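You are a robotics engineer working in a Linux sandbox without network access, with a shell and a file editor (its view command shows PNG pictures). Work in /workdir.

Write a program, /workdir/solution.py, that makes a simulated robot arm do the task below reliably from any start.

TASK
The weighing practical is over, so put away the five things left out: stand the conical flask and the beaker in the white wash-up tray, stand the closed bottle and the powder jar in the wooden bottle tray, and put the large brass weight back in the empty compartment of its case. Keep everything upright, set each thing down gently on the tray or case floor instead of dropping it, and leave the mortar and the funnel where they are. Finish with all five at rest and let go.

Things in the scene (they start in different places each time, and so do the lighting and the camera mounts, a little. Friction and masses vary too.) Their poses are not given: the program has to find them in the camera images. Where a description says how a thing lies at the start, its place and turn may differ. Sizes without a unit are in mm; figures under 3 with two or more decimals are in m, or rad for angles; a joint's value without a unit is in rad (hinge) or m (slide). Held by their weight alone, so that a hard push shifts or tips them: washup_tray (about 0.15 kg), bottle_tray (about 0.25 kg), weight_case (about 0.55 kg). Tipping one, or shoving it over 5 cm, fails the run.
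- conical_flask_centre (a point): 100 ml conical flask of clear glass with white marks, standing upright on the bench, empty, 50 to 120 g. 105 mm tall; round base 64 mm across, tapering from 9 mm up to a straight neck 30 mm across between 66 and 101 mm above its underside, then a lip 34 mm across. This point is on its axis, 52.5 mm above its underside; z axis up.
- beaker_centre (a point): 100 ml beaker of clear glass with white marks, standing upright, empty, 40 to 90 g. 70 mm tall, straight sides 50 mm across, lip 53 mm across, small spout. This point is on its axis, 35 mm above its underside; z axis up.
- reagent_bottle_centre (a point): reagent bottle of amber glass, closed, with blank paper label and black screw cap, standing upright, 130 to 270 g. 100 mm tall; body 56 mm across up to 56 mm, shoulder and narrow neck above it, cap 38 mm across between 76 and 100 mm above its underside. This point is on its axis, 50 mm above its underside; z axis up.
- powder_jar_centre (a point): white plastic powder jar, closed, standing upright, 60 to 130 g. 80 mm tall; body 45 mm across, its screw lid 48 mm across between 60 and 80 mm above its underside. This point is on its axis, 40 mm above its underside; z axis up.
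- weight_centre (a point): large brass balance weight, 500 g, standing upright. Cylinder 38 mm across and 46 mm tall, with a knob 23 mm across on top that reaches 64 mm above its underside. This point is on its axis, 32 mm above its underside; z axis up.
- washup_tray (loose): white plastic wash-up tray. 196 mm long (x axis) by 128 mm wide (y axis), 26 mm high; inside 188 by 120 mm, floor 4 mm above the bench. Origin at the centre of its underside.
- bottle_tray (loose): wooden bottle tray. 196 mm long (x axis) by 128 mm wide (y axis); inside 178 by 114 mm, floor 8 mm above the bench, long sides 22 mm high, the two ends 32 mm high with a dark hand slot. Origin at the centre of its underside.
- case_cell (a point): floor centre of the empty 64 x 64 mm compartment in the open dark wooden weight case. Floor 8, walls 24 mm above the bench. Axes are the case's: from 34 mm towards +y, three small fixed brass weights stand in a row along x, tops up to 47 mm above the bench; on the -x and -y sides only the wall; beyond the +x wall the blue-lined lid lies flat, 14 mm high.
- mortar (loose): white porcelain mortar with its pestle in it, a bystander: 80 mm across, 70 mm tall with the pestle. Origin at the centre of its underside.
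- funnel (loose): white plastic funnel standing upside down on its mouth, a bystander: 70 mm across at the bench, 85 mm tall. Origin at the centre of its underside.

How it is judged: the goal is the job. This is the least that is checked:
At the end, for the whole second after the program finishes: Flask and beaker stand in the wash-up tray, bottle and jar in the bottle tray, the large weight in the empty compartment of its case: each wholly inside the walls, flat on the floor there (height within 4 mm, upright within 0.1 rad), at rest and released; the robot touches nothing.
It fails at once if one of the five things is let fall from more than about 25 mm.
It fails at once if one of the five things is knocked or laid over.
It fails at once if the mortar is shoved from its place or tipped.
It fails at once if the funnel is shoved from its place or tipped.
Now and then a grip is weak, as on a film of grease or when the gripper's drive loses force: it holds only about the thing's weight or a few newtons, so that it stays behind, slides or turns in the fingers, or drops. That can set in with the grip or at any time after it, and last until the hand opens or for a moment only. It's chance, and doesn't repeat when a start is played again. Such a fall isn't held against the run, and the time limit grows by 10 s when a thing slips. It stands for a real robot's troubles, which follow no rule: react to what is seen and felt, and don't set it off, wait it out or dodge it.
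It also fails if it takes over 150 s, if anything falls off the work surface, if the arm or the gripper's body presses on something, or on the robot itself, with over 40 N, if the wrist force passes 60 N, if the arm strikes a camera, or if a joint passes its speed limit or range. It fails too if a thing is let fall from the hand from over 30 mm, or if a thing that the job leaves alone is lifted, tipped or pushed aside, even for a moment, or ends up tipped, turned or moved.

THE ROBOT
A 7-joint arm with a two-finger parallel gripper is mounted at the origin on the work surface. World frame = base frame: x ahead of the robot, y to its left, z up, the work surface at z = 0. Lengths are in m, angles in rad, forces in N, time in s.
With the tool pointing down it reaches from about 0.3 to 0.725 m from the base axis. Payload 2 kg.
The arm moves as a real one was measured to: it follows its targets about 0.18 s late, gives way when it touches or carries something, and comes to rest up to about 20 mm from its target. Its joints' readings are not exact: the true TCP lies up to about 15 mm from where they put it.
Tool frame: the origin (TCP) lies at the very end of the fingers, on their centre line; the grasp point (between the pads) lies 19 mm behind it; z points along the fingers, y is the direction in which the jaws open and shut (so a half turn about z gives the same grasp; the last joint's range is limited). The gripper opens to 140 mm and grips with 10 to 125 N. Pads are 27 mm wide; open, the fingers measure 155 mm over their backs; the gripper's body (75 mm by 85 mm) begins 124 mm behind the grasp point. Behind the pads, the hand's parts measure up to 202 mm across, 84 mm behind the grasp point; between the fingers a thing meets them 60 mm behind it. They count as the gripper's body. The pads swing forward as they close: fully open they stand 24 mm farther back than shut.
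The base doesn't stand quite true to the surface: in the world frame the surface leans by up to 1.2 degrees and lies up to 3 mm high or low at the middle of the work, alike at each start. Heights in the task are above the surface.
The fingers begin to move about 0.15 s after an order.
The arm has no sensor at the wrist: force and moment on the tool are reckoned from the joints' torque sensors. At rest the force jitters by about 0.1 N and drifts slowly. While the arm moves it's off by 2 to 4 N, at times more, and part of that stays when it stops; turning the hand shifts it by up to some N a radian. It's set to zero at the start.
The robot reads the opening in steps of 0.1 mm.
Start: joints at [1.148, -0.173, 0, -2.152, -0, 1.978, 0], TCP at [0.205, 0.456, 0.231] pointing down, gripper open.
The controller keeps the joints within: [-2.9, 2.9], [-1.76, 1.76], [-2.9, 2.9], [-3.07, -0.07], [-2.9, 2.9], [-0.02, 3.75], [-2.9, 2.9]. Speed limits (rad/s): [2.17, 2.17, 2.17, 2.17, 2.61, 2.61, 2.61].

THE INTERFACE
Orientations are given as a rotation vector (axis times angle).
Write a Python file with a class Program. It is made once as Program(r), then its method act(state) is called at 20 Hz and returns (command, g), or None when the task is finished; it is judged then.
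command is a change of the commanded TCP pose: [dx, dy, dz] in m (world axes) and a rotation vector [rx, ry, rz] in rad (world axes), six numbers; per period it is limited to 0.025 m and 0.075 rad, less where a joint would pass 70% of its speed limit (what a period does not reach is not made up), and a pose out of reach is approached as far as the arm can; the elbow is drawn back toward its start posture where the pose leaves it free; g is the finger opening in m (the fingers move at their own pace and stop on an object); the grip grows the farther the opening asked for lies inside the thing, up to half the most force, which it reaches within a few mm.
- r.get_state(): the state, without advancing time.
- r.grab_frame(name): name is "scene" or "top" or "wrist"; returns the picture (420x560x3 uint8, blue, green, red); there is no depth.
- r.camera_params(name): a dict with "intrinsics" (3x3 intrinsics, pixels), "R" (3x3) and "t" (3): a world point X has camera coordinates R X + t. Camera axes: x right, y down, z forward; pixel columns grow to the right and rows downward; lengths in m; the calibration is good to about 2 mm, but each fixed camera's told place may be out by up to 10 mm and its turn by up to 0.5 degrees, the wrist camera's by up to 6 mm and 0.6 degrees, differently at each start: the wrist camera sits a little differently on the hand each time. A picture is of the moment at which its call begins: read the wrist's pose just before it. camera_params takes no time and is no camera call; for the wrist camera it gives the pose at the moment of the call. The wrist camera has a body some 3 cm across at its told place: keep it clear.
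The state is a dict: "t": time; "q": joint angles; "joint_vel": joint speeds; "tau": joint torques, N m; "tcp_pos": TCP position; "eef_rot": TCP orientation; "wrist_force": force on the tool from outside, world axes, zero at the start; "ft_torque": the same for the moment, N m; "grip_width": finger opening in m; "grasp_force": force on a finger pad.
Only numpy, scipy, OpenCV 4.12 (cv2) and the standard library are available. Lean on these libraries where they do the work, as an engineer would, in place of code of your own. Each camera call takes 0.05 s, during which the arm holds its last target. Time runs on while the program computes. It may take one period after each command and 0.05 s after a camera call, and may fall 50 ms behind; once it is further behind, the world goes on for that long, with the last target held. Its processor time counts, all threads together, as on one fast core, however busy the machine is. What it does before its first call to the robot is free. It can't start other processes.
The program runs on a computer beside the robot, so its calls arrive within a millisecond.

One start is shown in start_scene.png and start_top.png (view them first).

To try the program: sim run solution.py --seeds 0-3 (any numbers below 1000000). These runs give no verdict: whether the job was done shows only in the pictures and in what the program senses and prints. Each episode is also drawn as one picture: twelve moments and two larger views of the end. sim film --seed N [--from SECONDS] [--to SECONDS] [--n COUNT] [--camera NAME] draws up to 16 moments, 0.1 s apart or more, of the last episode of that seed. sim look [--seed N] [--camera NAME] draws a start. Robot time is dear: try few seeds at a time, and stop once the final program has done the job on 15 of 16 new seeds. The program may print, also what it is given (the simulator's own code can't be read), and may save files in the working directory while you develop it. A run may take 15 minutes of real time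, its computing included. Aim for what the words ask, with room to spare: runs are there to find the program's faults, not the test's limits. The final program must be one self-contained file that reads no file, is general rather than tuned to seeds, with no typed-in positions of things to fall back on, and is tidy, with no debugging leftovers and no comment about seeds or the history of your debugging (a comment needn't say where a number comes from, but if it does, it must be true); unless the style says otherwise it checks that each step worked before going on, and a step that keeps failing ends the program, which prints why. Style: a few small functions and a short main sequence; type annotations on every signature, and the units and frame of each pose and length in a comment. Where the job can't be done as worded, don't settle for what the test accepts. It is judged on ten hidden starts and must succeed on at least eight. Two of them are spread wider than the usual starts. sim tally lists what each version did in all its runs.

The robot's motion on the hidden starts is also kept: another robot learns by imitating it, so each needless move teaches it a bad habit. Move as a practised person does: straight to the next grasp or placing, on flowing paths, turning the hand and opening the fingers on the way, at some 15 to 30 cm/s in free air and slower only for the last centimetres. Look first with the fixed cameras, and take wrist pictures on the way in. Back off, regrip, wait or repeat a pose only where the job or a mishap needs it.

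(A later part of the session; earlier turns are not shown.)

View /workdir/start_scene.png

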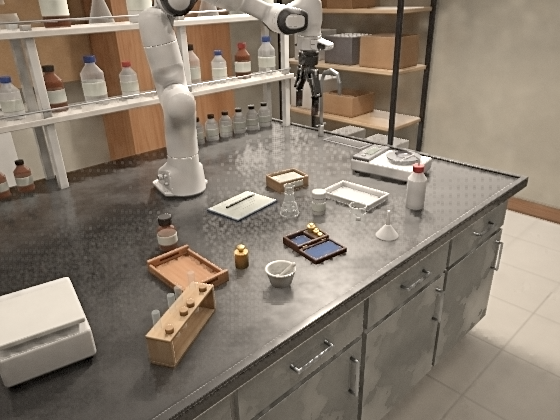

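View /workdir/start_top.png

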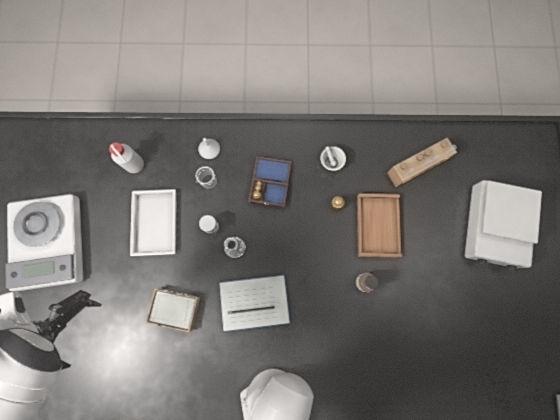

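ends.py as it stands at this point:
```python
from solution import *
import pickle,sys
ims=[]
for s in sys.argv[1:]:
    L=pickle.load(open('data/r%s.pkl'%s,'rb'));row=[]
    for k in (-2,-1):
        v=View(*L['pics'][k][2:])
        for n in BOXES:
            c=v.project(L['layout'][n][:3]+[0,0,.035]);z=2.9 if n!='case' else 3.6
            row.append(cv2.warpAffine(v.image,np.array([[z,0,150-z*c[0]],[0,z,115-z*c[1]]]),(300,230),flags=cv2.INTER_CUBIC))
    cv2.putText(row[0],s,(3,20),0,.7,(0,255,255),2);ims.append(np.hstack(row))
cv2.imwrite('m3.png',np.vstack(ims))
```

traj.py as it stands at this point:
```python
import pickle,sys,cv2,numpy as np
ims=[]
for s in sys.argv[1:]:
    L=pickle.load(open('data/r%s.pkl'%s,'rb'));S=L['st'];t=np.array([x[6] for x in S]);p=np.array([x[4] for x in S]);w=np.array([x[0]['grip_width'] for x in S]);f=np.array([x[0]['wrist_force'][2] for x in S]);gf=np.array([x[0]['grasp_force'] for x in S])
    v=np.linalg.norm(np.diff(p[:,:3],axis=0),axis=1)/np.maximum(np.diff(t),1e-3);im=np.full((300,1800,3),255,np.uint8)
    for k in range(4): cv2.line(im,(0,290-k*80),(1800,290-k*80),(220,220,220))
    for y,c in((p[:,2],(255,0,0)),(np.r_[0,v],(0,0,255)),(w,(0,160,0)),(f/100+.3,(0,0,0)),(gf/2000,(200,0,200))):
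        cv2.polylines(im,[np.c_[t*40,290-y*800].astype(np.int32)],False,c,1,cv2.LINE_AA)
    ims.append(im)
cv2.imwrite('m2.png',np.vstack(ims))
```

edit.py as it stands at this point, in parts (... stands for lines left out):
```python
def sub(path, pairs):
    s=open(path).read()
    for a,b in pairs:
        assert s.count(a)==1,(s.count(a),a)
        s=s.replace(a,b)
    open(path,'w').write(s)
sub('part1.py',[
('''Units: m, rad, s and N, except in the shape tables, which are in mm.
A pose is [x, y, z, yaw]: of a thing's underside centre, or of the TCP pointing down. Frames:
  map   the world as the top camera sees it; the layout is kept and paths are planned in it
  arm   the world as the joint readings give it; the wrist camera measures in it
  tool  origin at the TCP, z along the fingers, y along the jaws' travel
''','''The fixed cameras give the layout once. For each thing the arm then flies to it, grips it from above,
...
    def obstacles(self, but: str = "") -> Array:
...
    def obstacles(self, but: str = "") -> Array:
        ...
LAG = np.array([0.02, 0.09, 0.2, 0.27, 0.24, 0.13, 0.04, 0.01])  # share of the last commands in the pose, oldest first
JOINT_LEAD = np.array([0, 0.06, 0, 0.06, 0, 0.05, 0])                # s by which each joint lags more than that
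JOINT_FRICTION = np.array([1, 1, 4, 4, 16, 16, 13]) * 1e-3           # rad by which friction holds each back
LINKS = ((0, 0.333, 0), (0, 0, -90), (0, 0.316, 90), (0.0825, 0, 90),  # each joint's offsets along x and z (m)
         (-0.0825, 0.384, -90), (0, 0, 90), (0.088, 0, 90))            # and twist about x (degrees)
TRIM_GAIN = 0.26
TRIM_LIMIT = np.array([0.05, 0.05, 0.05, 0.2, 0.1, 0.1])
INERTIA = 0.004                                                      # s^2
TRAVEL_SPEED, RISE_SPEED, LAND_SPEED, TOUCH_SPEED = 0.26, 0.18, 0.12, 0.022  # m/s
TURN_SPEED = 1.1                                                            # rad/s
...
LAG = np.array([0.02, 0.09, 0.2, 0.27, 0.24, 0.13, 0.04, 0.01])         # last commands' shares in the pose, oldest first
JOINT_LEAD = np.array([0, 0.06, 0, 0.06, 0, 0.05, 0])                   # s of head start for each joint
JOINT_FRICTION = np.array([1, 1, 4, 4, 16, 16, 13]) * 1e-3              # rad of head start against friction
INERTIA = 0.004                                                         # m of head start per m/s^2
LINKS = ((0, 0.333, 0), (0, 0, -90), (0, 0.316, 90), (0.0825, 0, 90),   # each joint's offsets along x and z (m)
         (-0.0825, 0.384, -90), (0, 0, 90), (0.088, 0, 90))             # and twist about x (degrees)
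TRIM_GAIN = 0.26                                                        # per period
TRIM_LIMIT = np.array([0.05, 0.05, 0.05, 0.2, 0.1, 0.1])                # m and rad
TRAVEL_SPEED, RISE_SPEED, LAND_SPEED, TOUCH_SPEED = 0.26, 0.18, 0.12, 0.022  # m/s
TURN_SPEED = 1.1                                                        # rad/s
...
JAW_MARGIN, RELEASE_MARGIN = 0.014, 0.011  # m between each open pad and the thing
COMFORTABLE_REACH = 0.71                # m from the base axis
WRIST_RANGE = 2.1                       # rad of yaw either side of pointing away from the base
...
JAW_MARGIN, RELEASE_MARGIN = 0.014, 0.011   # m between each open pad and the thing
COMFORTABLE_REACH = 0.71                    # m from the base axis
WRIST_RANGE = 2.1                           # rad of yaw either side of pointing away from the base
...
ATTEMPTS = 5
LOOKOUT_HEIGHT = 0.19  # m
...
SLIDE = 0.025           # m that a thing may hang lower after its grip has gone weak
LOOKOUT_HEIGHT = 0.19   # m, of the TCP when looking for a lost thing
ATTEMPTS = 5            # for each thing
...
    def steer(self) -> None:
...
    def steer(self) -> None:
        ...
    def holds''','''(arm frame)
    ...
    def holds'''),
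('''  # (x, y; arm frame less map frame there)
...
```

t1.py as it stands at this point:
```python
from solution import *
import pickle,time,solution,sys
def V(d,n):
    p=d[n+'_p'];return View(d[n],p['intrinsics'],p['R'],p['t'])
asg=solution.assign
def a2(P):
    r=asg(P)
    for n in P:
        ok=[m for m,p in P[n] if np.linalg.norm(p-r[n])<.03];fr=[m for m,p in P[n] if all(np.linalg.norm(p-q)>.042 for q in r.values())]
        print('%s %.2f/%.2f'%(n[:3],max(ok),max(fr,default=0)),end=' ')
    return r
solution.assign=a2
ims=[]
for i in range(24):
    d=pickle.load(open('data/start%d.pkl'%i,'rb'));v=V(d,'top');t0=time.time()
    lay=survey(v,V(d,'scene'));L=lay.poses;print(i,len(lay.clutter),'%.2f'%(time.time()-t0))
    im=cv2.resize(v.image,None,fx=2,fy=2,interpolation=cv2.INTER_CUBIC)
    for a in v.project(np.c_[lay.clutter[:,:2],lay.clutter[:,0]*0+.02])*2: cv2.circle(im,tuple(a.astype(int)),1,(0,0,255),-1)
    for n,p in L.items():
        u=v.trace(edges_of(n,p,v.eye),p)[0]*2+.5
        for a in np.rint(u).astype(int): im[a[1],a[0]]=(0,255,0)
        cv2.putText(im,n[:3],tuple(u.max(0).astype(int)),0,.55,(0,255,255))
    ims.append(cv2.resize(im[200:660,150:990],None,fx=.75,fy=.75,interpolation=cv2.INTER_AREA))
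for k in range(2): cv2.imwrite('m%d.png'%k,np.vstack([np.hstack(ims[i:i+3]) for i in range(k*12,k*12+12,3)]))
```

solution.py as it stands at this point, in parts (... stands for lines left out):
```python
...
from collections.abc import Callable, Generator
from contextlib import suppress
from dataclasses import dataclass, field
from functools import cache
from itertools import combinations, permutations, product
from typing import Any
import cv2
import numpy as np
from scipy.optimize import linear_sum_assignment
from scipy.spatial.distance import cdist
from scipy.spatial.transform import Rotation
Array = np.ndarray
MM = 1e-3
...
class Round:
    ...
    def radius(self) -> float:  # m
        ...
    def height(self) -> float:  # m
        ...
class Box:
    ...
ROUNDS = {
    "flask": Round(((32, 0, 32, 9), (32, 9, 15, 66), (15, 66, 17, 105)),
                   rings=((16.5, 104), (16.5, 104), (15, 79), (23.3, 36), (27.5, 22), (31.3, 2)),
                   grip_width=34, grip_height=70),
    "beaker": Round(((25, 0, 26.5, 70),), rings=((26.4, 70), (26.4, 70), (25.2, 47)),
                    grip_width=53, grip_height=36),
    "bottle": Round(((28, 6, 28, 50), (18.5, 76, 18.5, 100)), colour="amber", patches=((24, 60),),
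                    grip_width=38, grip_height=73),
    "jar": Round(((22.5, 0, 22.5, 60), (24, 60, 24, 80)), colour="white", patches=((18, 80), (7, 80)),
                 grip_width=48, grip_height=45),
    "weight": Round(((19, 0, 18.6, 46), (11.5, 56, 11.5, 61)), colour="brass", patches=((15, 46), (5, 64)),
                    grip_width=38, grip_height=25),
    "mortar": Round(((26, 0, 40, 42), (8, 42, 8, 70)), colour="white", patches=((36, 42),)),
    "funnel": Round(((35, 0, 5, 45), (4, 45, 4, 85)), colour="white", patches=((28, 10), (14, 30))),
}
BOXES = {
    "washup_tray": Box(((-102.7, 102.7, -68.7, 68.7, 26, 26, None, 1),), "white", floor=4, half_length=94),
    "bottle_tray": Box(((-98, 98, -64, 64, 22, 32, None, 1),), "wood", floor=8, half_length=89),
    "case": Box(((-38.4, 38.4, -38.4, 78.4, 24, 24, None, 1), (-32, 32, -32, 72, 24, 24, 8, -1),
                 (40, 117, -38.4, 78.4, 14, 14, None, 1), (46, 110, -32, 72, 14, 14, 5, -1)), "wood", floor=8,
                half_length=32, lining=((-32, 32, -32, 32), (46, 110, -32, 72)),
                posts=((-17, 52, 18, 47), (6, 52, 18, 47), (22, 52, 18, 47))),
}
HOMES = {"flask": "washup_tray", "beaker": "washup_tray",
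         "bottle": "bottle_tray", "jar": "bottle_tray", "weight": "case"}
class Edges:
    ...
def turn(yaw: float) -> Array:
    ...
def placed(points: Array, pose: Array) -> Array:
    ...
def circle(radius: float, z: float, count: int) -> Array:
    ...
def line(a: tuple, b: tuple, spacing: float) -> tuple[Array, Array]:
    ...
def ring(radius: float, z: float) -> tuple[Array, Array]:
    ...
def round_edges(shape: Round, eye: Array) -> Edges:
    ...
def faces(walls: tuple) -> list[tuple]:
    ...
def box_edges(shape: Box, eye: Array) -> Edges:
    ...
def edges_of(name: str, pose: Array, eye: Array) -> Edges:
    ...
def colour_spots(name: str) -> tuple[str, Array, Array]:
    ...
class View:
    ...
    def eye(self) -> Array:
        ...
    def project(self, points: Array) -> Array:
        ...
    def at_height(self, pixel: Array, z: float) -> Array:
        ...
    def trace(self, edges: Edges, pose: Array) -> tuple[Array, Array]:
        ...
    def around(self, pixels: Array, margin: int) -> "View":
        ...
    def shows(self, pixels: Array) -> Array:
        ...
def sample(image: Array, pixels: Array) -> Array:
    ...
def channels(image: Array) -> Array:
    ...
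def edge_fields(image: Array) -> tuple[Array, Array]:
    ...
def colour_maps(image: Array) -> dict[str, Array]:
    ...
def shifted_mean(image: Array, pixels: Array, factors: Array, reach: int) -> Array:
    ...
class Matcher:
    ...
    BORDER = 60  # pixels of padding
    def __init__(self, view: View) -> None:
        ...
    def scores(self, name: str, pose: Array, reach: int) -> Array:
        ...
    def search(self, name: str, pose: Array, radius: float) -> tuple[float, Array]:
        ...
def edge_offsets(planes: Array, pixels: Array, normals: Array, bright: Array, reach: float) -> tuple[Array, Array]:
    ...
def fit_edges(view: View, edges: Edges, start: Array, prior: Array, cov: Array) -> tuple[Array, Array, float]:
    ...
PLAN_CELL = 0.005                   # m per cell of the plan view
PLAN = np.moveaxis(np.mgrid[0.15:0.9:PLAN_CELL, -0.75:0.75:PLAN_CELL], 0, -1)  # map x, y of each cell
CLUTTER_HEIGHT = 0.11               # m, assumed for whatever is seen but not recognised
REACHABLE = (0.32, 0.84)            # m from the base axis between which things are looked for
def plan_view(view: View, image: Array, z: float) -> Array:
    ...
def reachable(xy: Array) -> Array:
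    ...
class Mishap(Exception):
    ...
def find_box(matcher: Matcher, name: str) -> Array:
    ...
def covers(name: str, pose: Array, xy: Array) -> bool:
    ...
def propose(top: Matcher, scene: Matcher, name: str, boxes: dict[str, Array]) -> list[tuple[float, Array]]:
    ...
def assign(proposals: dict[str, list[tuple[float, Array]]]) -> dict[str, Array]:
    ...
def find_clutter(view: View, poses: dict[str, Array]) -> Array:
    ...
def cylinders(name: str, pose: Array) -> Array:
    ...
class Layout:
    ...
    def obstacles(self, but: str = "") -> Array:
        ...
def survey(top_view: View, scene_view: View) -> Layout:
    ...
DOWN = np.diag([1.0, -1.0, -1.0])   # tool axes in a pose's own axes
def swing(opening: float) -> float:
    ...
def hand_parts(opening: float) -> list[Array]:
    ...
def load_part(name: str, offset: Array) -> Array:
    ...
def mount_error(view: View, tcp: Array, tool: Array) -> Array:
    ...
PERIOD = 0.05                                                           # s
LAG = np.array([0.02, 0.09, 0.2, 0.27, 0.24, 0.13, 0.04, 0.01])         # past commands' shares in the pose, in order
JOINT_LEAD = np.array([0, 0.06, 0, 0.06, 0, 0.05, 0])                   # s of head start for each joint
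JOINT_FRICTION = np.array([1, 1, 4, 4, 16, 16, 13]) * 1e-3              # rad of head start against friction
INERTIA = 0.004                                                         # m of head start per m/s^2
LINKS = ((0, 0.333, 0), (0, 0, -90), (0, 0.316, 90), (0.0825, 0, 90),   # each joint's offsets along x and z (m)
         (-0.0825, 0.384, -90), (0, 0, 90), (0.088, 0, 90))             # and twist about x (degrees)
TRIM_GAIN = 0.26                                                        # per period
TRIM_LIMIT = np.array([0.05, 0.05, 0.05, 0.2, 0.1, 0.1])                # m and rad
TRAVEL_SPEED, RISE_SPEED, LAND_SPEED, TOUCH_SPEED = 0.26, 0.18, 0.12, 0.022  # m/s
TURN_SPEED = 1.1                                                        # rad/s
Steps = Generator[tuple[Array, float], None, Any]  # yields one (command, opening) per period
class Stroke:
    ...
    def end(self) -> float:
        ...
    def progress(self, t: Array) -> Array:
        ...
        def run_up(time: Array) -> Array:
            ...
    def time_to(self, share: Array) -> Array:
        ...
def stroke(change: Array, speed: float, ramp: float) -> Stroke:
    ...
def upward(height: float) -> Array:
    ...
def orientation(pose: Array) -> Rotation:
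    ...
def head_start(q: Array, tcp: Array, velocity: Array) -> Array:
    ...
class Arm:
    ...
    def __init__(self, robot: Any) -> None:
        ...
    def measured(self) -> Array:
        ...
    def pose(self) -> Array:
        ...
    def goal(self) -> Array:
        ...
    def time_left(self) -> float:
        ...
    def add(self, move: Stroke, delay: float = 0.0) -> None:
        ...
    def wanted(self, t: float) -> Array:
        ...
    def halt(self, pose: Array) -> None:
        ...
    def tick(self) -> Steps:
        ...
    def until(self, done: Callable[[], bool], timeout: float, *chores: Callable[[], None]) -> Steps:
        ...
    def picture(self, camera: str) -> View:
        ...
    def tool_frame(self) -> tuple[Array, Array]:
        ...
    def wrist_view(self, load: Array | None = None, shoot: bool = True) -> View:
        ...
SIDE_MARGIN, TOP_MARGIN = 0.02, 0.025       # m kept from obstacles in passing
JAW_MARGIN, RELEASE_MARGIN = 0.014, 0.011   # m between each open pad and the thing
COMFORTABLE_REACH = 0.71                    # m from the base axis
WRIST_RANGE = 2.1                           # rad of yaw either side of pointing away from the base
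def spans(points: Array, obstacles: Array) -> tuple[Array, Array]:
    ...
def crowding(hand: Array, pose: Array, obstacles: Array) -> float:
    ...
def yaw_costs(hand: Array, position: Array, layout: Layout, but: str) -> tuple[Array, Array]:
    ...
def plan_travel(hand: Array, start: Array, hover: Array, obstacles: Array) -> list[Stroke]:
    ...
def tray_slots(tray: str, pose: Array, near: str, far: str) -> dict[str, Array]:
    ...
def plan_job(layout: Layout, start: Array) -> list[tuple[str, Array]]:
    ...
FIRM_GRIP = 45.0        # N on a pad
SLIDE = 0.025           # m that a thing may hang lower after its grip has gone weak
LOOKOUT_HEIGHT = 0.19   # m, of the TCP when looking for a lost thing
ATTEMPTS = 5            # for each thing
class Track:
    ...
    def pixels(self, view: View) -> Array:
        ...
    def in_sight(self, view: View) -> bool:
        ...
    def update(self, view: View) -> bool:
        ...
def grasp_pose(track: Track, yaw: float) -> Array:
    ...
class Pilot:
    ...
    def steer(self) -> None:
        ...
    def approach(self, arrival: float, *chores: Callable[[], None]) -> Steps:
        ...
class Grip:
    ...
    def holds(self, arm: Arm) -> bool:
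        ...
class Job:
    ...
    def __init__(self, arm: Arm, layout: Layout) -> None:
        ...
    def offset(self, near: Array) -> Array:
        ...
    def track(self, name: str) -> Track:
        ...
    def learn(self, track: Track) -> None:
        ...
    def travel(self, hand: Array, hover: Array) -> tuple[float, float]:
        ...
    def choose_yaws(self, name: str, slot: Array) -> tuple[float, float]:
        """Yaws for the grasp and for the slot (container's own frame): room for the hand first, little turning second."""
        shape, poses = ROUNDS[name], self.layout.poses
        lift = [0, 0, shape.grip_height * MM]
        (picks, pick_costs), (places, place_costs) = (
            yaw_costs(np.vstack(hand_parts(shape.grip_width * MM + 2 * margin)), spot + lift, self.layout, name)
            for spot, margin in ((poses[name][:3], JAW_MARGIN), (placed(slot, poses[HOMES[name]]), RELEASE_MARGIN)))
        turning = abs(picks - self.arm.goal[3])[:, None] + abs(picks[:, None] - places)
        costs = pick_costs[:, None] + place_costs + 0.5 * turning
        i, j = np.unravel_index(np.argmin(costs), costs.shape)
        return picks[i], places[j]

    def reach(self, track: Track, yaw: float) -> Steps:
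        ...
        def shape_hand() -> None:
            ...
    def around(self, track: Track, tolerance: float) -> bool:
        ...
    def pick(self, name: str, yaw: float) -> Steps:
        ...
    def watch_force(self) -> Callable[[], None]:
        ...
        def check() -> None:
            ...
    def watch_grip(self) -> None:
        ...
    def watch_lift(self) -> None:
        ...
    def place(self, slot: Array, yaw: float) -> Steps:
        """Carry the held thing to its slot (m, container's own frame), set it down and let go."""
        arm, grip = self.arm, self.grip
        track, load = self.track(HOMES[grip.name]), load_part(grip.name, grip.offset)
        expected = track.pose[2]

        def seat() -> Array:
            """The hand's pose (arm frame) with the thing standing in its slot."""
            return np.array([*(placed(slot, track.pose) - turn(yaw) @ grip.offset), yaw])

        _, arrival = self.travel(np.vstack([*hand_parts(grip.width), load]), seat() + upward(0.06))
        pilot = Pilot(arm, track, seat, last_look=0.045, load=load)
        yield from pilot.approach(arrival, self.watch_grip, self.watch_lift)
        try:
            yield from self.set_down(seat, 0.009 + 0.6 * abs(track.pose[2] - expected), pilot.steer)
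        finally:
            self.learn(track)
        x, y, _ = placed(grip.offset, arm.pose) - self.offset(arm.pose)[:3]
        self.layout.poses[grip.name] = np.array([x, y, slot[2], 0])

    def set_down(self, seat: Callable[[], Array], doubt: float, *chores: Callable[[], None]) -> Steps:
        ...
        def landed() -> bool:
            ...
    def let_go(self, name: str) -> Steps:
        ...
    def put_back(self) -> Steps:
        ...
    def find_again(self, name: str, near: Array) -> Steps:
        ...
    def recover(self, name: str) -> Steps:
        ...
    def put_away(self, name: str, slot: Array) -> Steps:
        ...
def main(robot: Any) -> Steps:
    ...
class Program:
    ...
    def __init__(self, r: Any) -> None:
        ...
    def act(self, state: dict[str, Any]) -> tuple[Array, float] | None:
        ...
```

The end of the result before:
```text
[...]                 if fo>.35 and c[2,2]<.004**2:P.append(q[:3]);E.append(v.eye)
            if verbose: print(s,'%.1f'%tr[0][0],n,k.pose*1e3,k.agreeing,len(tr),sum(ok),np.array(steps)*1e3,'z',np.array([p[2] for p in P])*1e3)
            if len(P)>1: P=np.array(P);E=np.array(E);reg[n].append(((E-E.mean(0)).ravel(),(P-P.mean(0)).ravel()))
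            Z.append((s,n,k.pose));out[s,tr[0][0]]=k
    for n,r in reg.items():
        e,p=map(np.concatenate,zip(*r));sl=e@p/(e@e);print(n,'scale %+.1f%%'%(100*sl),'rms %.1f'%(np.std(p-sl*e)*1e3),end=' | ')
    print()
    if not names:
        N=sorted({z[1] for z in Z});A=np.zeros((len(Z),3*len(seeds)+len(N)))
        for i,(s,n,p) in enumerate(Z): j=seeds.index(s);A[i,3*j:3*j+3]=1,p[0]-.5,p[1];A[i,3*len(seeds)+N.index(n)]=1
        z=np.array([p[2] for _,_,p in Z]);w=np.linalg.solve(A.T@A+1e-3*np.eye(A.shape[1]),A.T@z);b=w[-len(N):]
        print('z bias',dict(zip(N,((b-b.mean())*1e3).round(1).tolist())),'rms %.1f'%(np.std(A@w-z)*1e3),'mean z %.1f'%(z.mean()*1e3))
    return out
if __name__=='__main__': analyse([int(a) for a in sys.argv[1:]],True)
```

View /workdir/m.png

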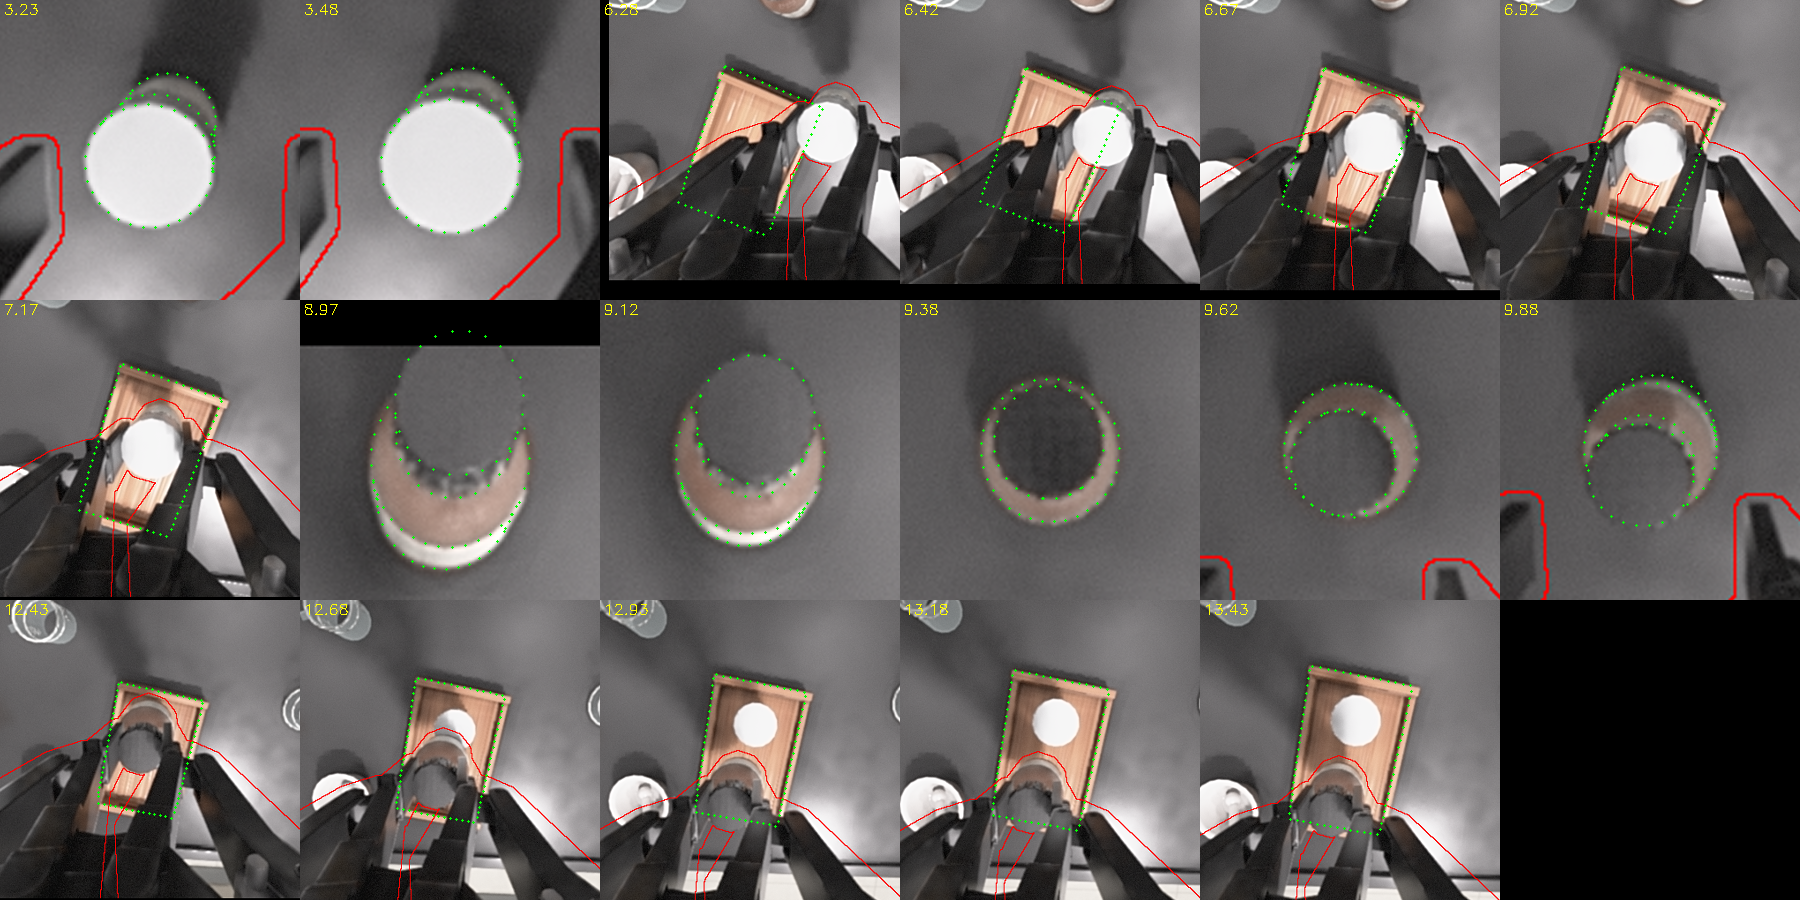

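```bash
cd /workdir && cat > zt.py <<'EOF'
from solution import *
import solution,pickle,sys,collections,os,dataclasses
from multiprocessing import Pool
np.set_printoptions(precision=0,suppress=True,linewidth=220)
def load(s):
    L=pickle.load(open('data/r%s.pkl'%s,'rb'));T=[];out=[]
    for f in L['fr']:
        f=list(f)
        if f[6].ndim==1: f[6]=np.unpackbits(f[6]).reshape(420,560)
        if not T or T[-1][-1][1]!=f[1] or f[0]-T[-1][-1][0]>2: T.append([])
        T[-1].append(f)
    for tr in T:
        if tr[0][1] in BOXES and len(tr[0])>13:
            dz=[e for e in L['ev'] if e[1]=='dz' and 0<e[0]-tr[-1][0]<3]
            if dz: out.append((s,tr,tr[-1][8][2]+dz[0][2][2]))
    return out
if __name__=='__main__':
    D=[x for s in range(22) if os.path.exists('data/r%d.pkl'%s) for x in load(s)]
    pickle.dump([(s,tr[0][1],tr[0][0]) for s,tr,z in D],open('zt.pkl','wb'))
    def run(tag,names=BOXES):
        for n in names:
            R=[]
            for s,tr,z in D:
                if tr[0][1]!=n: continue
                k=Track(n,tr[0][7].copy(),tr[0][13].copy());[k.update(View(*f[2:7])) for f in tr];R.append((s,(z-tr[0][7][2])*1e3,(z-k.pose[2])*1e3,k.agreeing))
            R=np.array(R)
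            if tag=='base': print(n,'seed',R[:,0],'\n prior',R[:,1],'sd %.1f'%R[:,1].std())
            print(tag,n,R[:,2],'mean %.1f sd %.1f'%(R[:,2].mean(),R[:,2].std()),'agree<2',(R[:,3]<2).sum())
    run('base')
    b=BOXES['bottle_tray']
    BOXES['bottle_tray']=dataclasses.replace(b,walls=b.walls+((-89,89,-57,57,22,32,None,-1),));run('inner',['bottle_tray'])
    BOXES['bottle_tray']=dataclasses.replace(b,walls=b.walls*2+((-89,89,-57,57,22,32,None,-1),));run('inner2',['bottle_tray'])
EOF
python3 zt.py
```

```text
washup_tray seed [ 0.  0.  1.  1.  2.  2.  3.  3.  4.  4.  5.  5.  6.  6.  7.  7.  8.  8.  9.  9. 10. 10. 11. 11. 12. 12. 13. 13. 14. 14. 15. 15. 16. 16. 19. 19. 20. 20. 21. 21.] 
 prior [ -6.  -1.   2.   2.  -4.  -6.  -1.   3.  -5. -10.  -4.  -1.   0.  -4.   1.  -1.  -0.  -2.  -6.  -2.   1.  -3.   8.  -2.  -8.  -1.  -0.  -0.  -2.   2.  -1.   2.  -1.   0.   0.   3.   2.   3.   4.   1.] sd 3.5
base washup_tray [ 3.  3.  8.  4. 10. -2.  1.  5. -2. -4.  3. -3. -0.  2.  3.  4. -1.  4.  2.  0. -3.  3. -0. -3. -1. -3.  2.  4.  6.  1.  0.  6.  4.  2.  4.  5.  2.  2.  2.  1.] mean 1.9 sd 3.1 agree<2 0
bottle_tray seed [ 0.  0.  1.  1.  2.  2.  3.  3.  4.  4.  5.  5.  6.  6.  7.  7.  8.  8.  9.  9. 10. 10. 11. 11. 12. 12. 13. 13. 14. 14. 15. 15. 16. 16. 19. 19. 20. 20. 21. 21.] 
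 prior [ 2.  5.  8.  3.  7.  9.  4.  2.  4. -1. -0. -3.  6. -2. -7. -2.  0. -1.  2.  3. -4. -8. -4.  2.  2. -1. -4. -4.  8.  5.  4. -1. -2. -7.  1. -4. -5. -6. -3. 11.] sd 4.6
base bottle_tray [ 1. -0.  2.  1.  0.  4.  2.  1. -1. -2. -2. -2.  1. -2. -3. -1. -6. -1.  5. 17. -7. -2. -3. -0. -1. -2. -3. -3.  4.  4.  1. -5. -2. -6. -3. -4. -8. -1. 10. 16.] mean -0.0 sd 4.9 agree<2 0
case seed [ 0.  1.  2.  3.  4.  5.  6.  7.  8.  9. 10. 11. 12. 13. 14. 15. 16. 19. 20. 21.] 
 prior [ 1. -4.  1. -7.  2.  4. -4.  2. -4.  1.  2. -1.  0.  5. -0. -7.  2. -4. -1.  7.] sd 3.7
base case [-4. -6. -4.  3.  4.  4. -1.  0. -2. -2. -1. -2. -4. -1. -2. -0. -3. -2. -4.  1.] mean -1.4 sd 2.7 agree<2 0
inner bottle_tray [ 1.  0.  2.  1.  1. -0.  2.  1. -1. -2. -3. -2.  1. -3. -2. -1. -4. -1. -1. -1. -4. -2. -3.  1. -1. -1. -2. -2.  4.  3.  2. -3. -2. -6. -2. -2. -4. -0. -5. 16.] mean -0.6 sd 3.4 agree<2 0
inner2 bottle_tray [ 1. -0.  2.  1.  1.  0.  2.  1. -1. -2. -3. -2.  1. -3. -3. -1. -5. -1. -1. 18. -4. -2. -3.  1. -1. -1. -2. -2.  4.  3.  2. -4. -2. -6. -3. -3. -5. -0. -5. 16.] mean -0.3 sd 4.6 agree<2 0
```

```bash
cd /workdir && python3 - <<'EOF'
exec(open('edit.py').read().split("sub('part1.py'")[0])
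sub('part1.py',[('''    "bottle_tray": Box(((-98, 98, -64, 64, 22, 32, None, 1),), "wood", floor=8, half_length=89),
''','''    "bottle_tray": Box(((-98, 98, -64, 64, 22, 32, None, 1), (-89, 89, -57, 57, 22, 32, None, -1)), "wood",
                       floor=8, half_length=89),
''')])
sub('part2.py',[('''        """Yaws for the grasp and for the slot (container's own frame): room for the hand first, little turning second."""''','''        """Yaws for the grasp and for the slot (container's own frame): room for the hand, then little turning."""'''),
('''pilot.steer)
        finally:''','''pilot.steer)
            track.pose[2] += (arm.goal - seat())[2] / 2  # sight and touch weigh alike
        finally:''')])
EOF
cat part1.py part2.py > solution.py; cat t1.py; cp solution.py new.py; cat part1.bak part2.bak > old.py; cat > cmp.py <<'EOF'
import pickle,numpy as np,old,new,time
for s in range(24):
    d=pickle.load(open('data/start%d.pkl'%s,'rb'))
    if s==0: print(type(d), d.keys() if hasattr(d,'keys') else len(d))
    break
EOF
python3 cmp.py
```

```text
from solution import *
import pickle,time,solution,sys
def V(d,n):
    p=d[n+'_p'];return View(d[n],p['intrinsics'],p['R'],p['t'])
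asg=solution.assign
def a2(P):
    r=asg(P)
    for n in P:
        ok=[m for m,p in P[n] if np.linalg.norm(p-r[n])<.03];fr=[m for m,p in P[n] if all(np.linalg.norm(p-q)>.042 for q in r.values())]
        print('%s %.2f/%.2f'%(n[:3],max(ok),max(fr,default=0)),end=' ')
    return r
solution.assign=a2
ims=[]
for i in range(24):
    d=pickle.load(open('data/start%d.pkl'%i,'rb'));v=V(d,'top');t0=time.time()
    lay=survey(v,V(d,'scene'));L=lay.poses;print(i,len(lay.clutter),'%.2f'%(time.time()-t0))
    im=cv2.resize(v.image,None,fx=2,fy=2,interpolation=cv2.INTER_CUBIC)
    for a in v.project(np.c_[lay.clutter[:,:2],lay.clutter[:,0]*0+.02])*2: cv2.circle(im,tuple(a.astype(int)),1,(0,0,255),-1)
    for n,p in L.items():
        u=v.trace(edges_of(n,p,v.eye),p)[0]*2+.5
        for a in np.rint(u).astype(int): im[a[1],a[0]]=(0,255,0)
        cv2.putText(im,n[:3],tuple(u.max(0).astype(int)),0,.55,(0,255,255))
    ims.append(cv2.resize(im[200:660,150:990],None,fx=.75,fy=.75,interpolation=cv2.INTER_AREA))
for k in range(2): cv2.imwrite('m%d.png'%k,np.vstack([np.hstack(ims[i:i+3]) for i in range(k*12,k*12+12,3)]))
<class 'dict'> dict_keys(['state', 'top_p', 'top', 'scene_p', 'scene', 'wrist_p', 'wrist', 'top2'])
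```

```bash
cd /workdir && cat > cmp.py <<'EOF'
import pickle,numpy as np,old,new,time
np.set_printoptions(precision=1,suppress=True,linewidth=200)
for s in range(24):
    d=pickle.load(open('data/start%d.pkl'%s,'rb'));o=[]
    for m in (old,new):
        V=lambda n:m.View(d[n],d[n+'_p']['intrinsics'],d[n+'_p']['R'],d[n+'_p']['t'])
        t=time.time();o.append(m.survey(V('top'),V('scene')));t=time.time()-t
    print(s,(o[0].poses['bottle_tray']-o[1].poses['bottle_tray'])*1e3,max(abs(o[0].poses[n]-o[1].poses[n]).max() for n in o[0].poses if n!='bottle_tray'),len(o[0].clutter),len(o[1].clutter),'%.2f'%t)
EOF
python3 cmp.py; python3 - <<'EOF'
import ast
t=ast.parse(open('/workdir/solution.py').read())
for n in ast.walk(t):
    if isinstance(n,ast.FunctionDef):
        miss=[a.arg for a in n.args.args+([n.args.vararg] if n.args.vararg else []) if a.annotation is None and a.arg!='self']
        if miss or n.returns is None: print(n.name,miss)
src=open('/workdir/solution.py').read()
import re
for w in set(re.findall(r'^([A-Z_]{3,})\b',src,re.M))|{n.name for n in ast.walk(t) if isinstance(n,(ast.FunctionDef,ast.ClassDef))}|{a.name for n in ast.walk(t) if isinstance(n,ast.ImportFrom) for a in n.names}:
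    if len(re.findall(r'\b'+w+r'\b',src))<2: print('unused',w)
EOF
awk 'length>120' solution.py; sim tally | tail -30
```

```text
0 [  0.2   0.1  -0.  -16.5] 0.0 889 889 1.37
1 [ 0.6  5.2 -0.  18.7] 0.0 802 802 1.36
2 [-0.6  1.6  0.  -1.1] 0.0 1059 1059 1.34
3 [-0.1  3.1 -0.   1.9] 0.0 959 959 1.36
4 [-0.6  0.2  0.   1. ] 0.0 958 958 1.38
5 [-0.2 -0.   0.   0.8] 0.0 793 793 1.31
6 [0.3 7.3 0.  3.6] 0.0 747 747 1.38
7 [-0.   0.   0.  -1.7] 0.0 1140 1140 1.42
8 [-7.3  1.4 -0.   1.9] 0.0 871 871 1.39
9 [ 0.7 -7.3 -0.  31.2] 0.0 774 774 1.47
10 [ 0.  -0.   0.  -1.9] 0.0 761 761 1.47
11 [-0.  -7.8  0.   4.1] 0.0 863 863 1.32
12 [-0.3  3.7 -0.  -3.6] 0.0 876 876 1.36
13 [ 0.1 -0.  -0.   2.1] 0.0 834 834 1.50
14 [ 1.2  5.5  0.  10.9] 0.0 1023 1023 1.32
15 [ 0.3 -3.7 -0.  -6.9] 0.0 938 938 1.33
16 [0.2 0.2 0.  2.2] 0.0 789 789 1.36
17 [ 0.2  0.3 -0.   5.4] 0.0 812 812 1.35
18 [-0.2 -0.1  0.   2. ] 0.0 775 775 1.33
19 [-0.1  0.8 -0.   6. ] 0.0 784 784 1.34
20 [ 1.1 -0.5 -0.   5.8] 0.0 885 885 1.37
21 [-1.1 -6.2  0.   1.5] 0.0 751 751 1.36
22 [-0.5  2.4 -0.   4.6] 0.0 1070 1070 1.35
23 [-0.2 -0.1  0.   1.9] 0.0 1022 1022 1.32
unused Program
unused act
version 1, probe.py: 2 runs, on seeds 0-1; peak wrist force 0 N, highest fall 0 mm, largest shift of a thing to be left alone 0 mm
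version 2, probe.py: 22 runs, on seeds 2-23; peak wrist force 0 N, highest fall 0 mm, largest shift of a thing to be left alone 0 mm
version 3, probe2.py: 1 runs, on seeds 0; peak wrist force 1 N, highest fall 0 mm, largest shift of a thing to be left alone 0 mm
version 4, dbg.py: 1 runs, on seeds 0; peak wrist force 8 N, highest fall 0 mm, largest shift of a thing to be left alone 0 mm
version 5, dbg.py: 3 runs, on seeds 0-2; peak wrist force 9 N, highest fall 0 mm, largest shift of a thing to be left alone 0 mm
version 6, dbg.py: 8 runs, on seeds 3-10; peak wrist force 14 N, highest fall 0 mm, largest shift of a thing to be left alone 0 mm
version 7, dbg.py: 6 runs, on seeds 11-16; peak wrist force 11 N, highest fall 0 mm, largest shift of a thing to be left alone 0 mm
version 8, inj.py: 2 runs, on seeds 17-18; peak wrist force 9 N, highest fall 7 mm, largest shift of a thing to be left alone 0 mm
version 9, dbg.py: 3 runs, on seeds 19-21; peak wrist force 11 N, highest fall 0 mm, largest shift of a thing to be left alone 0 mm
The program as it stands hasn't run.
```

```bash
cd /workdir && cat > cmp2.py <<'EOF'
import pickle,numpy as np,old,new,cv2
np.set_printoptions(precision=1,suppress=True,linewidth=200)
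ims=[]
for s in (0,1,6,8,9,11,14,21):
    d=pickle.load(open('data/start%d.pkl'%s,'rb'));col=[]
    for m in (old,new):
        v=m.View(d['top'],d['top_p']['intrinsics'],d['top_p']['R'],d['top_p']['t'])
        p=m.find_box(m.Matcher(v),'bottle_tray');c=v.project(p[:3]) if m is old else c;z=4
        o=cv2.warpAffine(v.image,np.array([[z,0,115-z*c[0]],[0,z,160-z*c[1]]]),(230,320),flags=cv2.INTER_CUBIC)
        for x in np.rint((v.trace(old.edges_of('bottle_tray',p,v.eye),p)[0]-c)*z+[115,160]).astype(int): cv2.circle(o,tuple(x),1,(0,255,0),-1)
        col.append(o)
    ims.append(np.vstack(col))
cv2.imwrite('m.png',np.hstack(ims))
EOF
python3 cmp2.py
```

View /workdir/m.png

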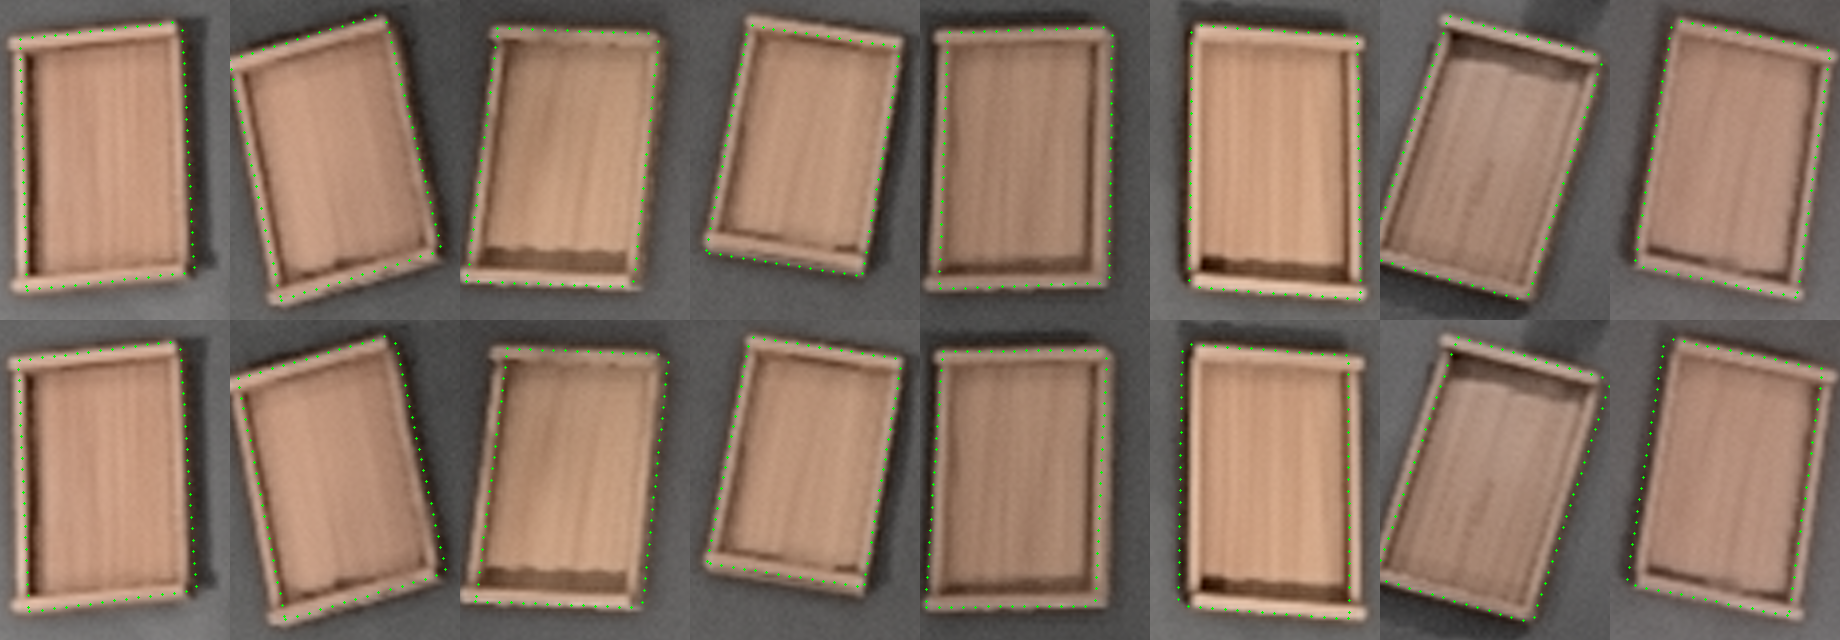

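```bash
cd /workdir && cat > cmp3.py <<'EOF'
import pickle,numpy as np,old,new,cv2,os
np.set_printoptions(precision=0,suppress=True,linewidth=200)
fe=new.fit_edges;R={}
for s in list(range(17))+[19,20,21]:
    L=pickle.load(open('data/r%d.pkl'%s,'rb'));pic=[p for p in L['pics'] if p[1]=='top'][0];sc=[p for p in L['pics'] if p[1]=='scene'][0]
    last={f[1]:f[8] for f in L['fr']}
    lay=old.survey(old.View(*pic[2:]),old.View(*sc[2:])).poses
    ns=[n for n in last if n!='bottle_tray' and np.linalg.norm((last[n]-lay[n])[:2])<.04]
    P=np.array([lay[n][:2] for n in ns]);O=np.array([(last[n]-lay[n])[:2] for n in ns]);w=1/(np.linalg.norm(P-lay['bottle_tray'][:2],axis=1)+.1)**2
    off=w@O/w.sum()
    for tag,m,fit in (('old',old,1),('new',new,1),('newsearch',new,0)):
        new.fit_edges=fe if fit else (lambda v,e,s,p,c:(s,))
        M=m.Matcher(m.View(*pic[2:]))
        for b in new.BOXES:
            p=m.find_box(M,b);d=last[b]-p;R.setdefault((b,tag),[]).append([np.linalg.norm(d[:2]-off)*1e3,((d[3]+np.pi/2)%np.pi-np.pi/2)*1e3])
for k,v in sorted(R.items()): v=np.array(v);print(k,v[:,0],'rms %.1f yaw %.0f max %.0f'%(*np.sqrt((v**2).mean(0)),abs(v[:,1]).max()))
EOF
python3 cmp3.py
```

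```text
('bottle_tray', 'new') [ 7. 11. 16.  8.  5.  3. 11.  4.  0.  2.  6. 16.  4.  3. 11. 10.  3.  8. 11.  7.] rms 8.5 yaw 29 max 49
('bottle_tray', 'newsearch') [ 6.  9. 17. 10.  6.  1. 10.  4.  1.  5.  6. 17.  5.  3. 12. 10.  6.  8.  8.  4.] rms 8.6 yaw 38 max 67
('bottle_tray', 'old') [ 7.  6. 13.  8.  5.  3.  5.  4.  7.  9.  6. 12.  3.  3.  9. 14.  3.  8.  6.  6.] rms 7.5 yaw 33 max 55
('case', 'new') [ 4.  7.  5.  9.  4. 11. 20. 14. 15.  7.  3.  6.  5.  6.  2. 12.  7. 18.  7.  7.] rms 9.8 yaw 34 max 58
('case', 'newsearch') [ 2.  5.  0. 11.  4.  9. 17. 11. 15.  4.  4.  5.  6.  3.  1. 13.  6. 20.  7.  5.] rms 9.1 yaw 41 max 71
('case', 'old') [ 4.  7.  5.  9.  4. 11. 20. 14. 15.  7.  3.  6.  5.  6.  2. 12.  7. 18.  7.  7.] rms 9.8 yaw 34 max 58
('washup_tray', 'new') [ 9.  3.  9.  4.  9.  9.  5.  5.  3.  7.  6. 14.  7.  1.  6.  4.  5.  1.  8.  6.] rms 6.7 yaw 29 max 43
('washup_tray', 'newsearch') [ 9.  4.  9.  4.  8. 10.  4.  3.  3.  8.  5. 14.  7.  3.  7.  4.  4.  2. 10.  6.] rms 6.9 yaw 34 max 70
('washup_tray', 'old') [ 9.  3.  9.  4.  9.  9.  5.  5.  3.  7.  6. 14.  7.  1.  6.  4.  5.  1.  8.  6.] rms 6.7 yaw 29 max 43
```

```bash
cd /workdir && cat > zt2.py <<'EOF'
from zt import *
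import old,new
D=[x for s in range(22) if os.path.exists('data/r%d.pkl'%s) for x in load(s) if x[1][0][1]=='bottle_tray']
g=np.random.default_rng(0);E={'old':[],'new':[]}
for s,tr,z in D:
    P=g.uniform(-1,1,(6,4))*[.012,.012,.007,.04];o={}
    for tag,m in (('old',old),('new',new)):
        o[tag]=[]
        for p in P:
            k=m.Track('bottle_tray',np.r_[tr[-1][8][:2],z,tr[-1][8][3]]+p,np.diag([.012,.012,.007,.03])**2);[k.update(m.View(*f[2:7])) for f in tr];o[tag].append(k.pose)
    A=np.array(o['old']+o['new']);good=A[abs(A[:,2]-z)<.007];ref=np.median(good if len(good) else A,0);ref[2]=z
    for tag in o: E[tag]+=list((np.array(o[tag])-ref)[:,:3]@turn(ref[3])*1e3)
for t,e in E.items(): e=abs(np.array(e));print(t,len(e),'count>5',(e>5).sum(0),'>8',(e>8).sum(0),'max',e.max(0))
EOF
python3 zt2.py
```

```text
old 240 count>5 [ 0  0 47] >8 [ 0  0 19] max [ 4.  4. 18.]
new 240 count>5 [ 0  0 11] >8 [0 0 6] max [ 4.  5. 18.]
```

```bash
cd /workdir && cat solution.py dbg_tail.py inj_tail.py > inj.py && sim run inj.py --seeds 22; mv data/run_*.pkl data/r22.pkl; python3 ends.py 22
```

View /workdir/m3.png

```text
seed 22: ran (57.48 s, 1.08 s of it while the program computed)
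  peaks (forces smoothed over 0.04 s; joint_speed as a share of its limit): {'wrist_N': 8.55, 'joint_speed': 0.59}
  printed:
    4.48 weight yaw 0.49 held [  0.    0.  -27.9] w 34.5 off [10.1 -1.8  4.6] err [ 0.1 -0.3  3.9 -0.1]
    At 5.1 s the weight slipped from the fingers.
    6.38 found [398.6 209.4   0.    0. ] [402.1 189.8  74.4 444.4]
    9.03 weight yaw 0.33 held [ -0.3   0.  -28.2] w 34.4 off [10.1 -1.8  4.6] err [ 0.4 -0.1  4.2  1.6]
    At 9.3 s the grip on the weight went weak.
    10.28 weight yaw 0.34 held [  1.4  -0.  -27.6] w 34.4 off [10.1 -1.8  4.6] err [-1.4  0.9 -0.4 -2.2]
    15.23      touch [ 2.7  2.1 -0.1 -5.9] yaw -1.27 minforce 64
    18.53 jar yaw -0.52 held [  1.9  -0.  -46.8] w 45.7 off [ 6.7 -5.7 -0.1] err [-0.6  2.7  3.6 -0.1]
    At 19.2 s the jar slipped from the fingers.
    20.33 found [ 462.2 -178.5    0.     0. ] [ 470.7 -170.8   92.3 -515.3]
    22.93 jar yaw -0.52 held [  0.1  -0.  -47.6] w 45.5 off [ 6.7 -5.7 -0.1] err [ 0.2  0.4  4.4 -2.3]
    27.68      touch [ 2.2  1.6 -0.  -9.4] yaw -0.40 minforce 62
    30.78 flask yaw -0.36 held [  1.1   0.  -71.9] w 29.4 off [10.2 -3.5  7.2] err [-1.2 -0.1  2.6  0.1]
    At 34.1 s the flask slipped from the fingers.
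    35.63 found [726.  -87.5   4.    0. ] [ 731.4 -101.4   98.2 -282.4]
    38.68 beaker yaw -0.14 held [  3.1  -0.  -35.8] w 48.5 off [ 9.7 -3.3  2.3] err [-3.   1.   2.2  0.5]
    At 39.3 s the beaker slipped from the fingers.
    40.58 found [454.7   5.3  -0.    0. ] [ 487.6   -2.2   77.4 -138.4]
    43.23 beaker yaw -0.14 held [  0.2  -0.  -37.2] w 48.2 off [ 9.7 -3.3  2.3] err [-0.   1.   3.6 -0.6]
    46.43      touch [ 1.7 -0.2  2.   0.5] yaw -0.14 minforce 62
    49.33 bottle yaw -0.06 held [  1.5   0.  -73.7] w 35.0 off [ 8.9 -8.5  2.8] err [-1.6 -0.1  1.7  0.1]
    At 53.7 s the bottle slipped from the fingers.
    55.13 found [489.6 429.3   8.    0. ] [497.8 438.7  97.3 -16.1]
    mount [ 3.  -0.8 -0.3  3.2]
seed 22 drawn, picture: /workdir/pics/film_49_22.png
1 run
```

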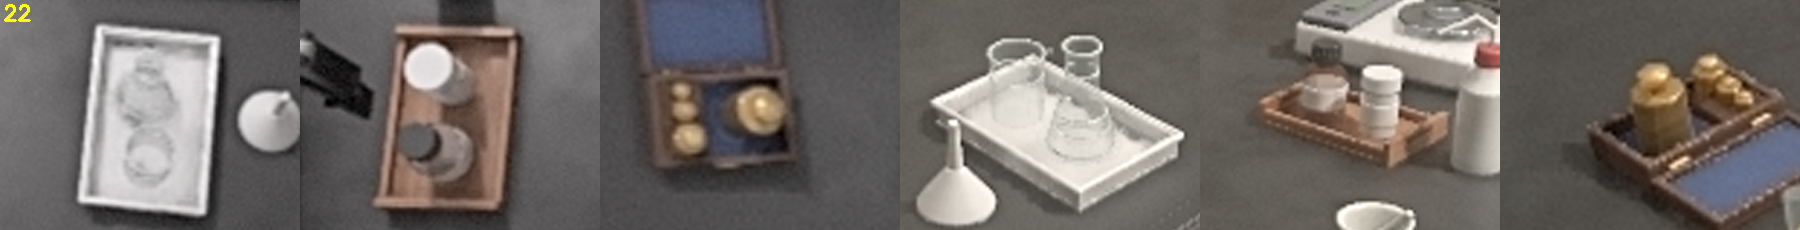

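```bash
cd /workdir && md5sum solution.py && sim run solution.py --seeds 100-103
```

```text
259e29928911f5a911f6e088cd8ea17a  solution.py
seed 100: ran (36.83 s, 1.08 s of it while the program computed)
  peaks (forces smoothed over 0.04 s; joint_speed as a share of its limit): {'wrist_N': 8.83, 'joint_speed': 0.42}
seed 101: ran (37.41 s, 1.11 s of it while the program computed)
  peaks (forces smoothed over 0.04 s; joint_speed as a share of its limit): {'wrist_N': 8.44, 'joint_speed': 0.52}
seed 102: ran (44.87 s, 1.12 s of it while the program computed)
  peaks (forces smoothed over 0.04 s; joint_speed as a share of its limit): {'wrist_N': 8.66, 'joint_speed': 0.46}
  printed:
    At 12.0 s the grip on the bottle went weak.
    At 30.8 s the grip on the beaker went weak.
seed 103: ran (38.74 s, 1.09 s of it while the program computed)
  peaks (forces smoothed over 0.04 s; joint_speed as a share of its limit): {'wrist_N': 7.42, 'joint_speed': 0.53}
seed 100 drawn, picture: /workdir/pics/film_53_100.png
seed 101 drawn, picture: /workdir/pics/film_53_101.png
seed 102 drawn, picture: /workdir/pics/film_53_102.png
seed 103 drawn, picture: /workdir/pics/film_53_103.png
4 run
```

View /workdir/pics/film_53_102.png

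```bash
cd /workdir && python3 -c "
import cv2;print(cv2.imread('pics/film_53_102.png').shape)"
```

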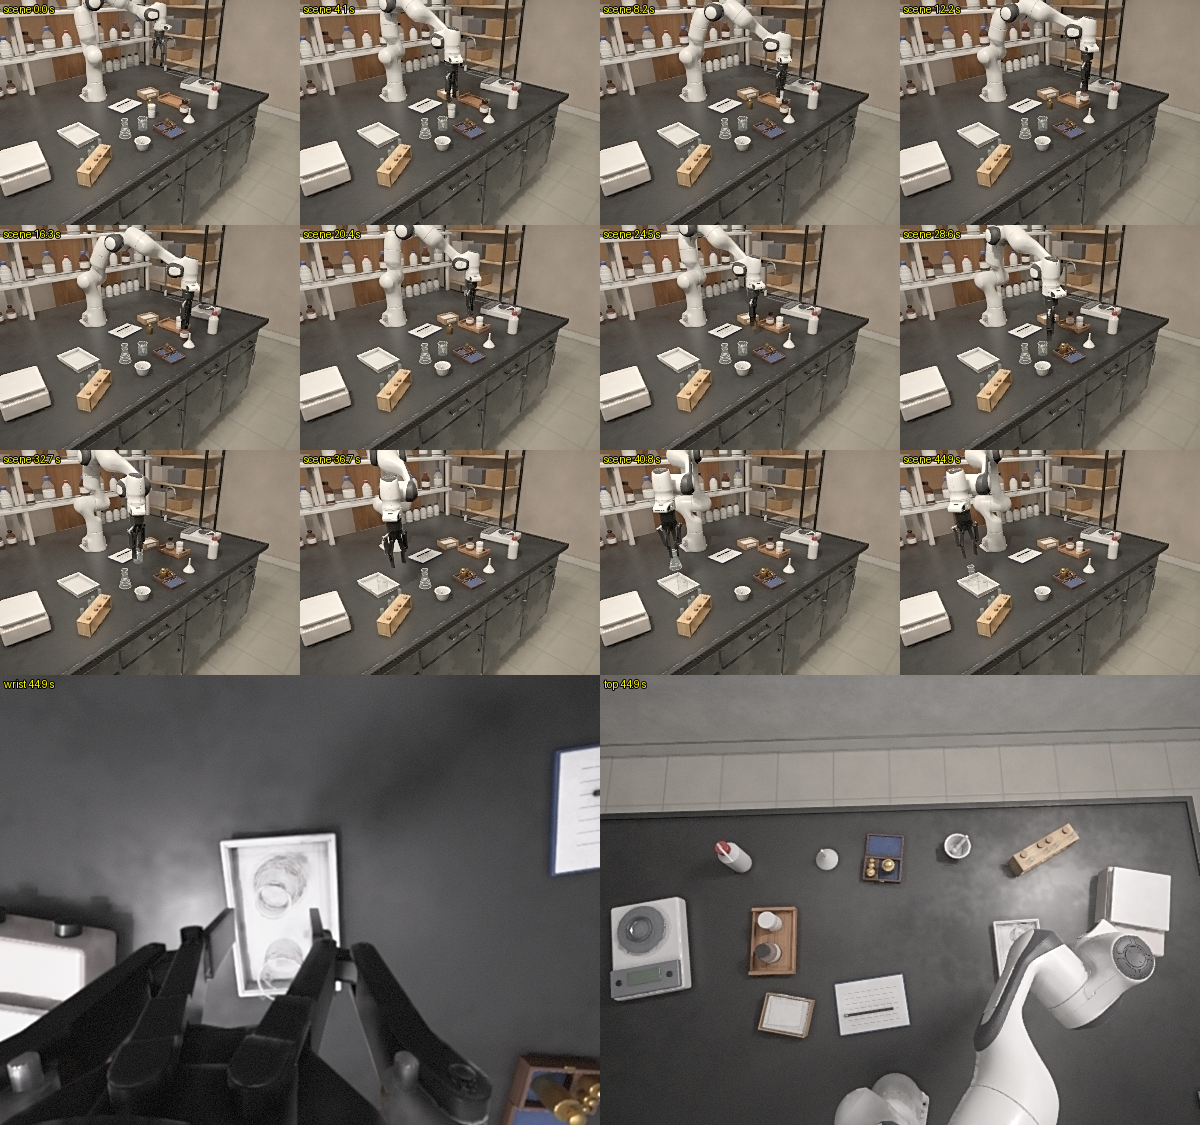

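```text
(1125, 1200, 3)
```

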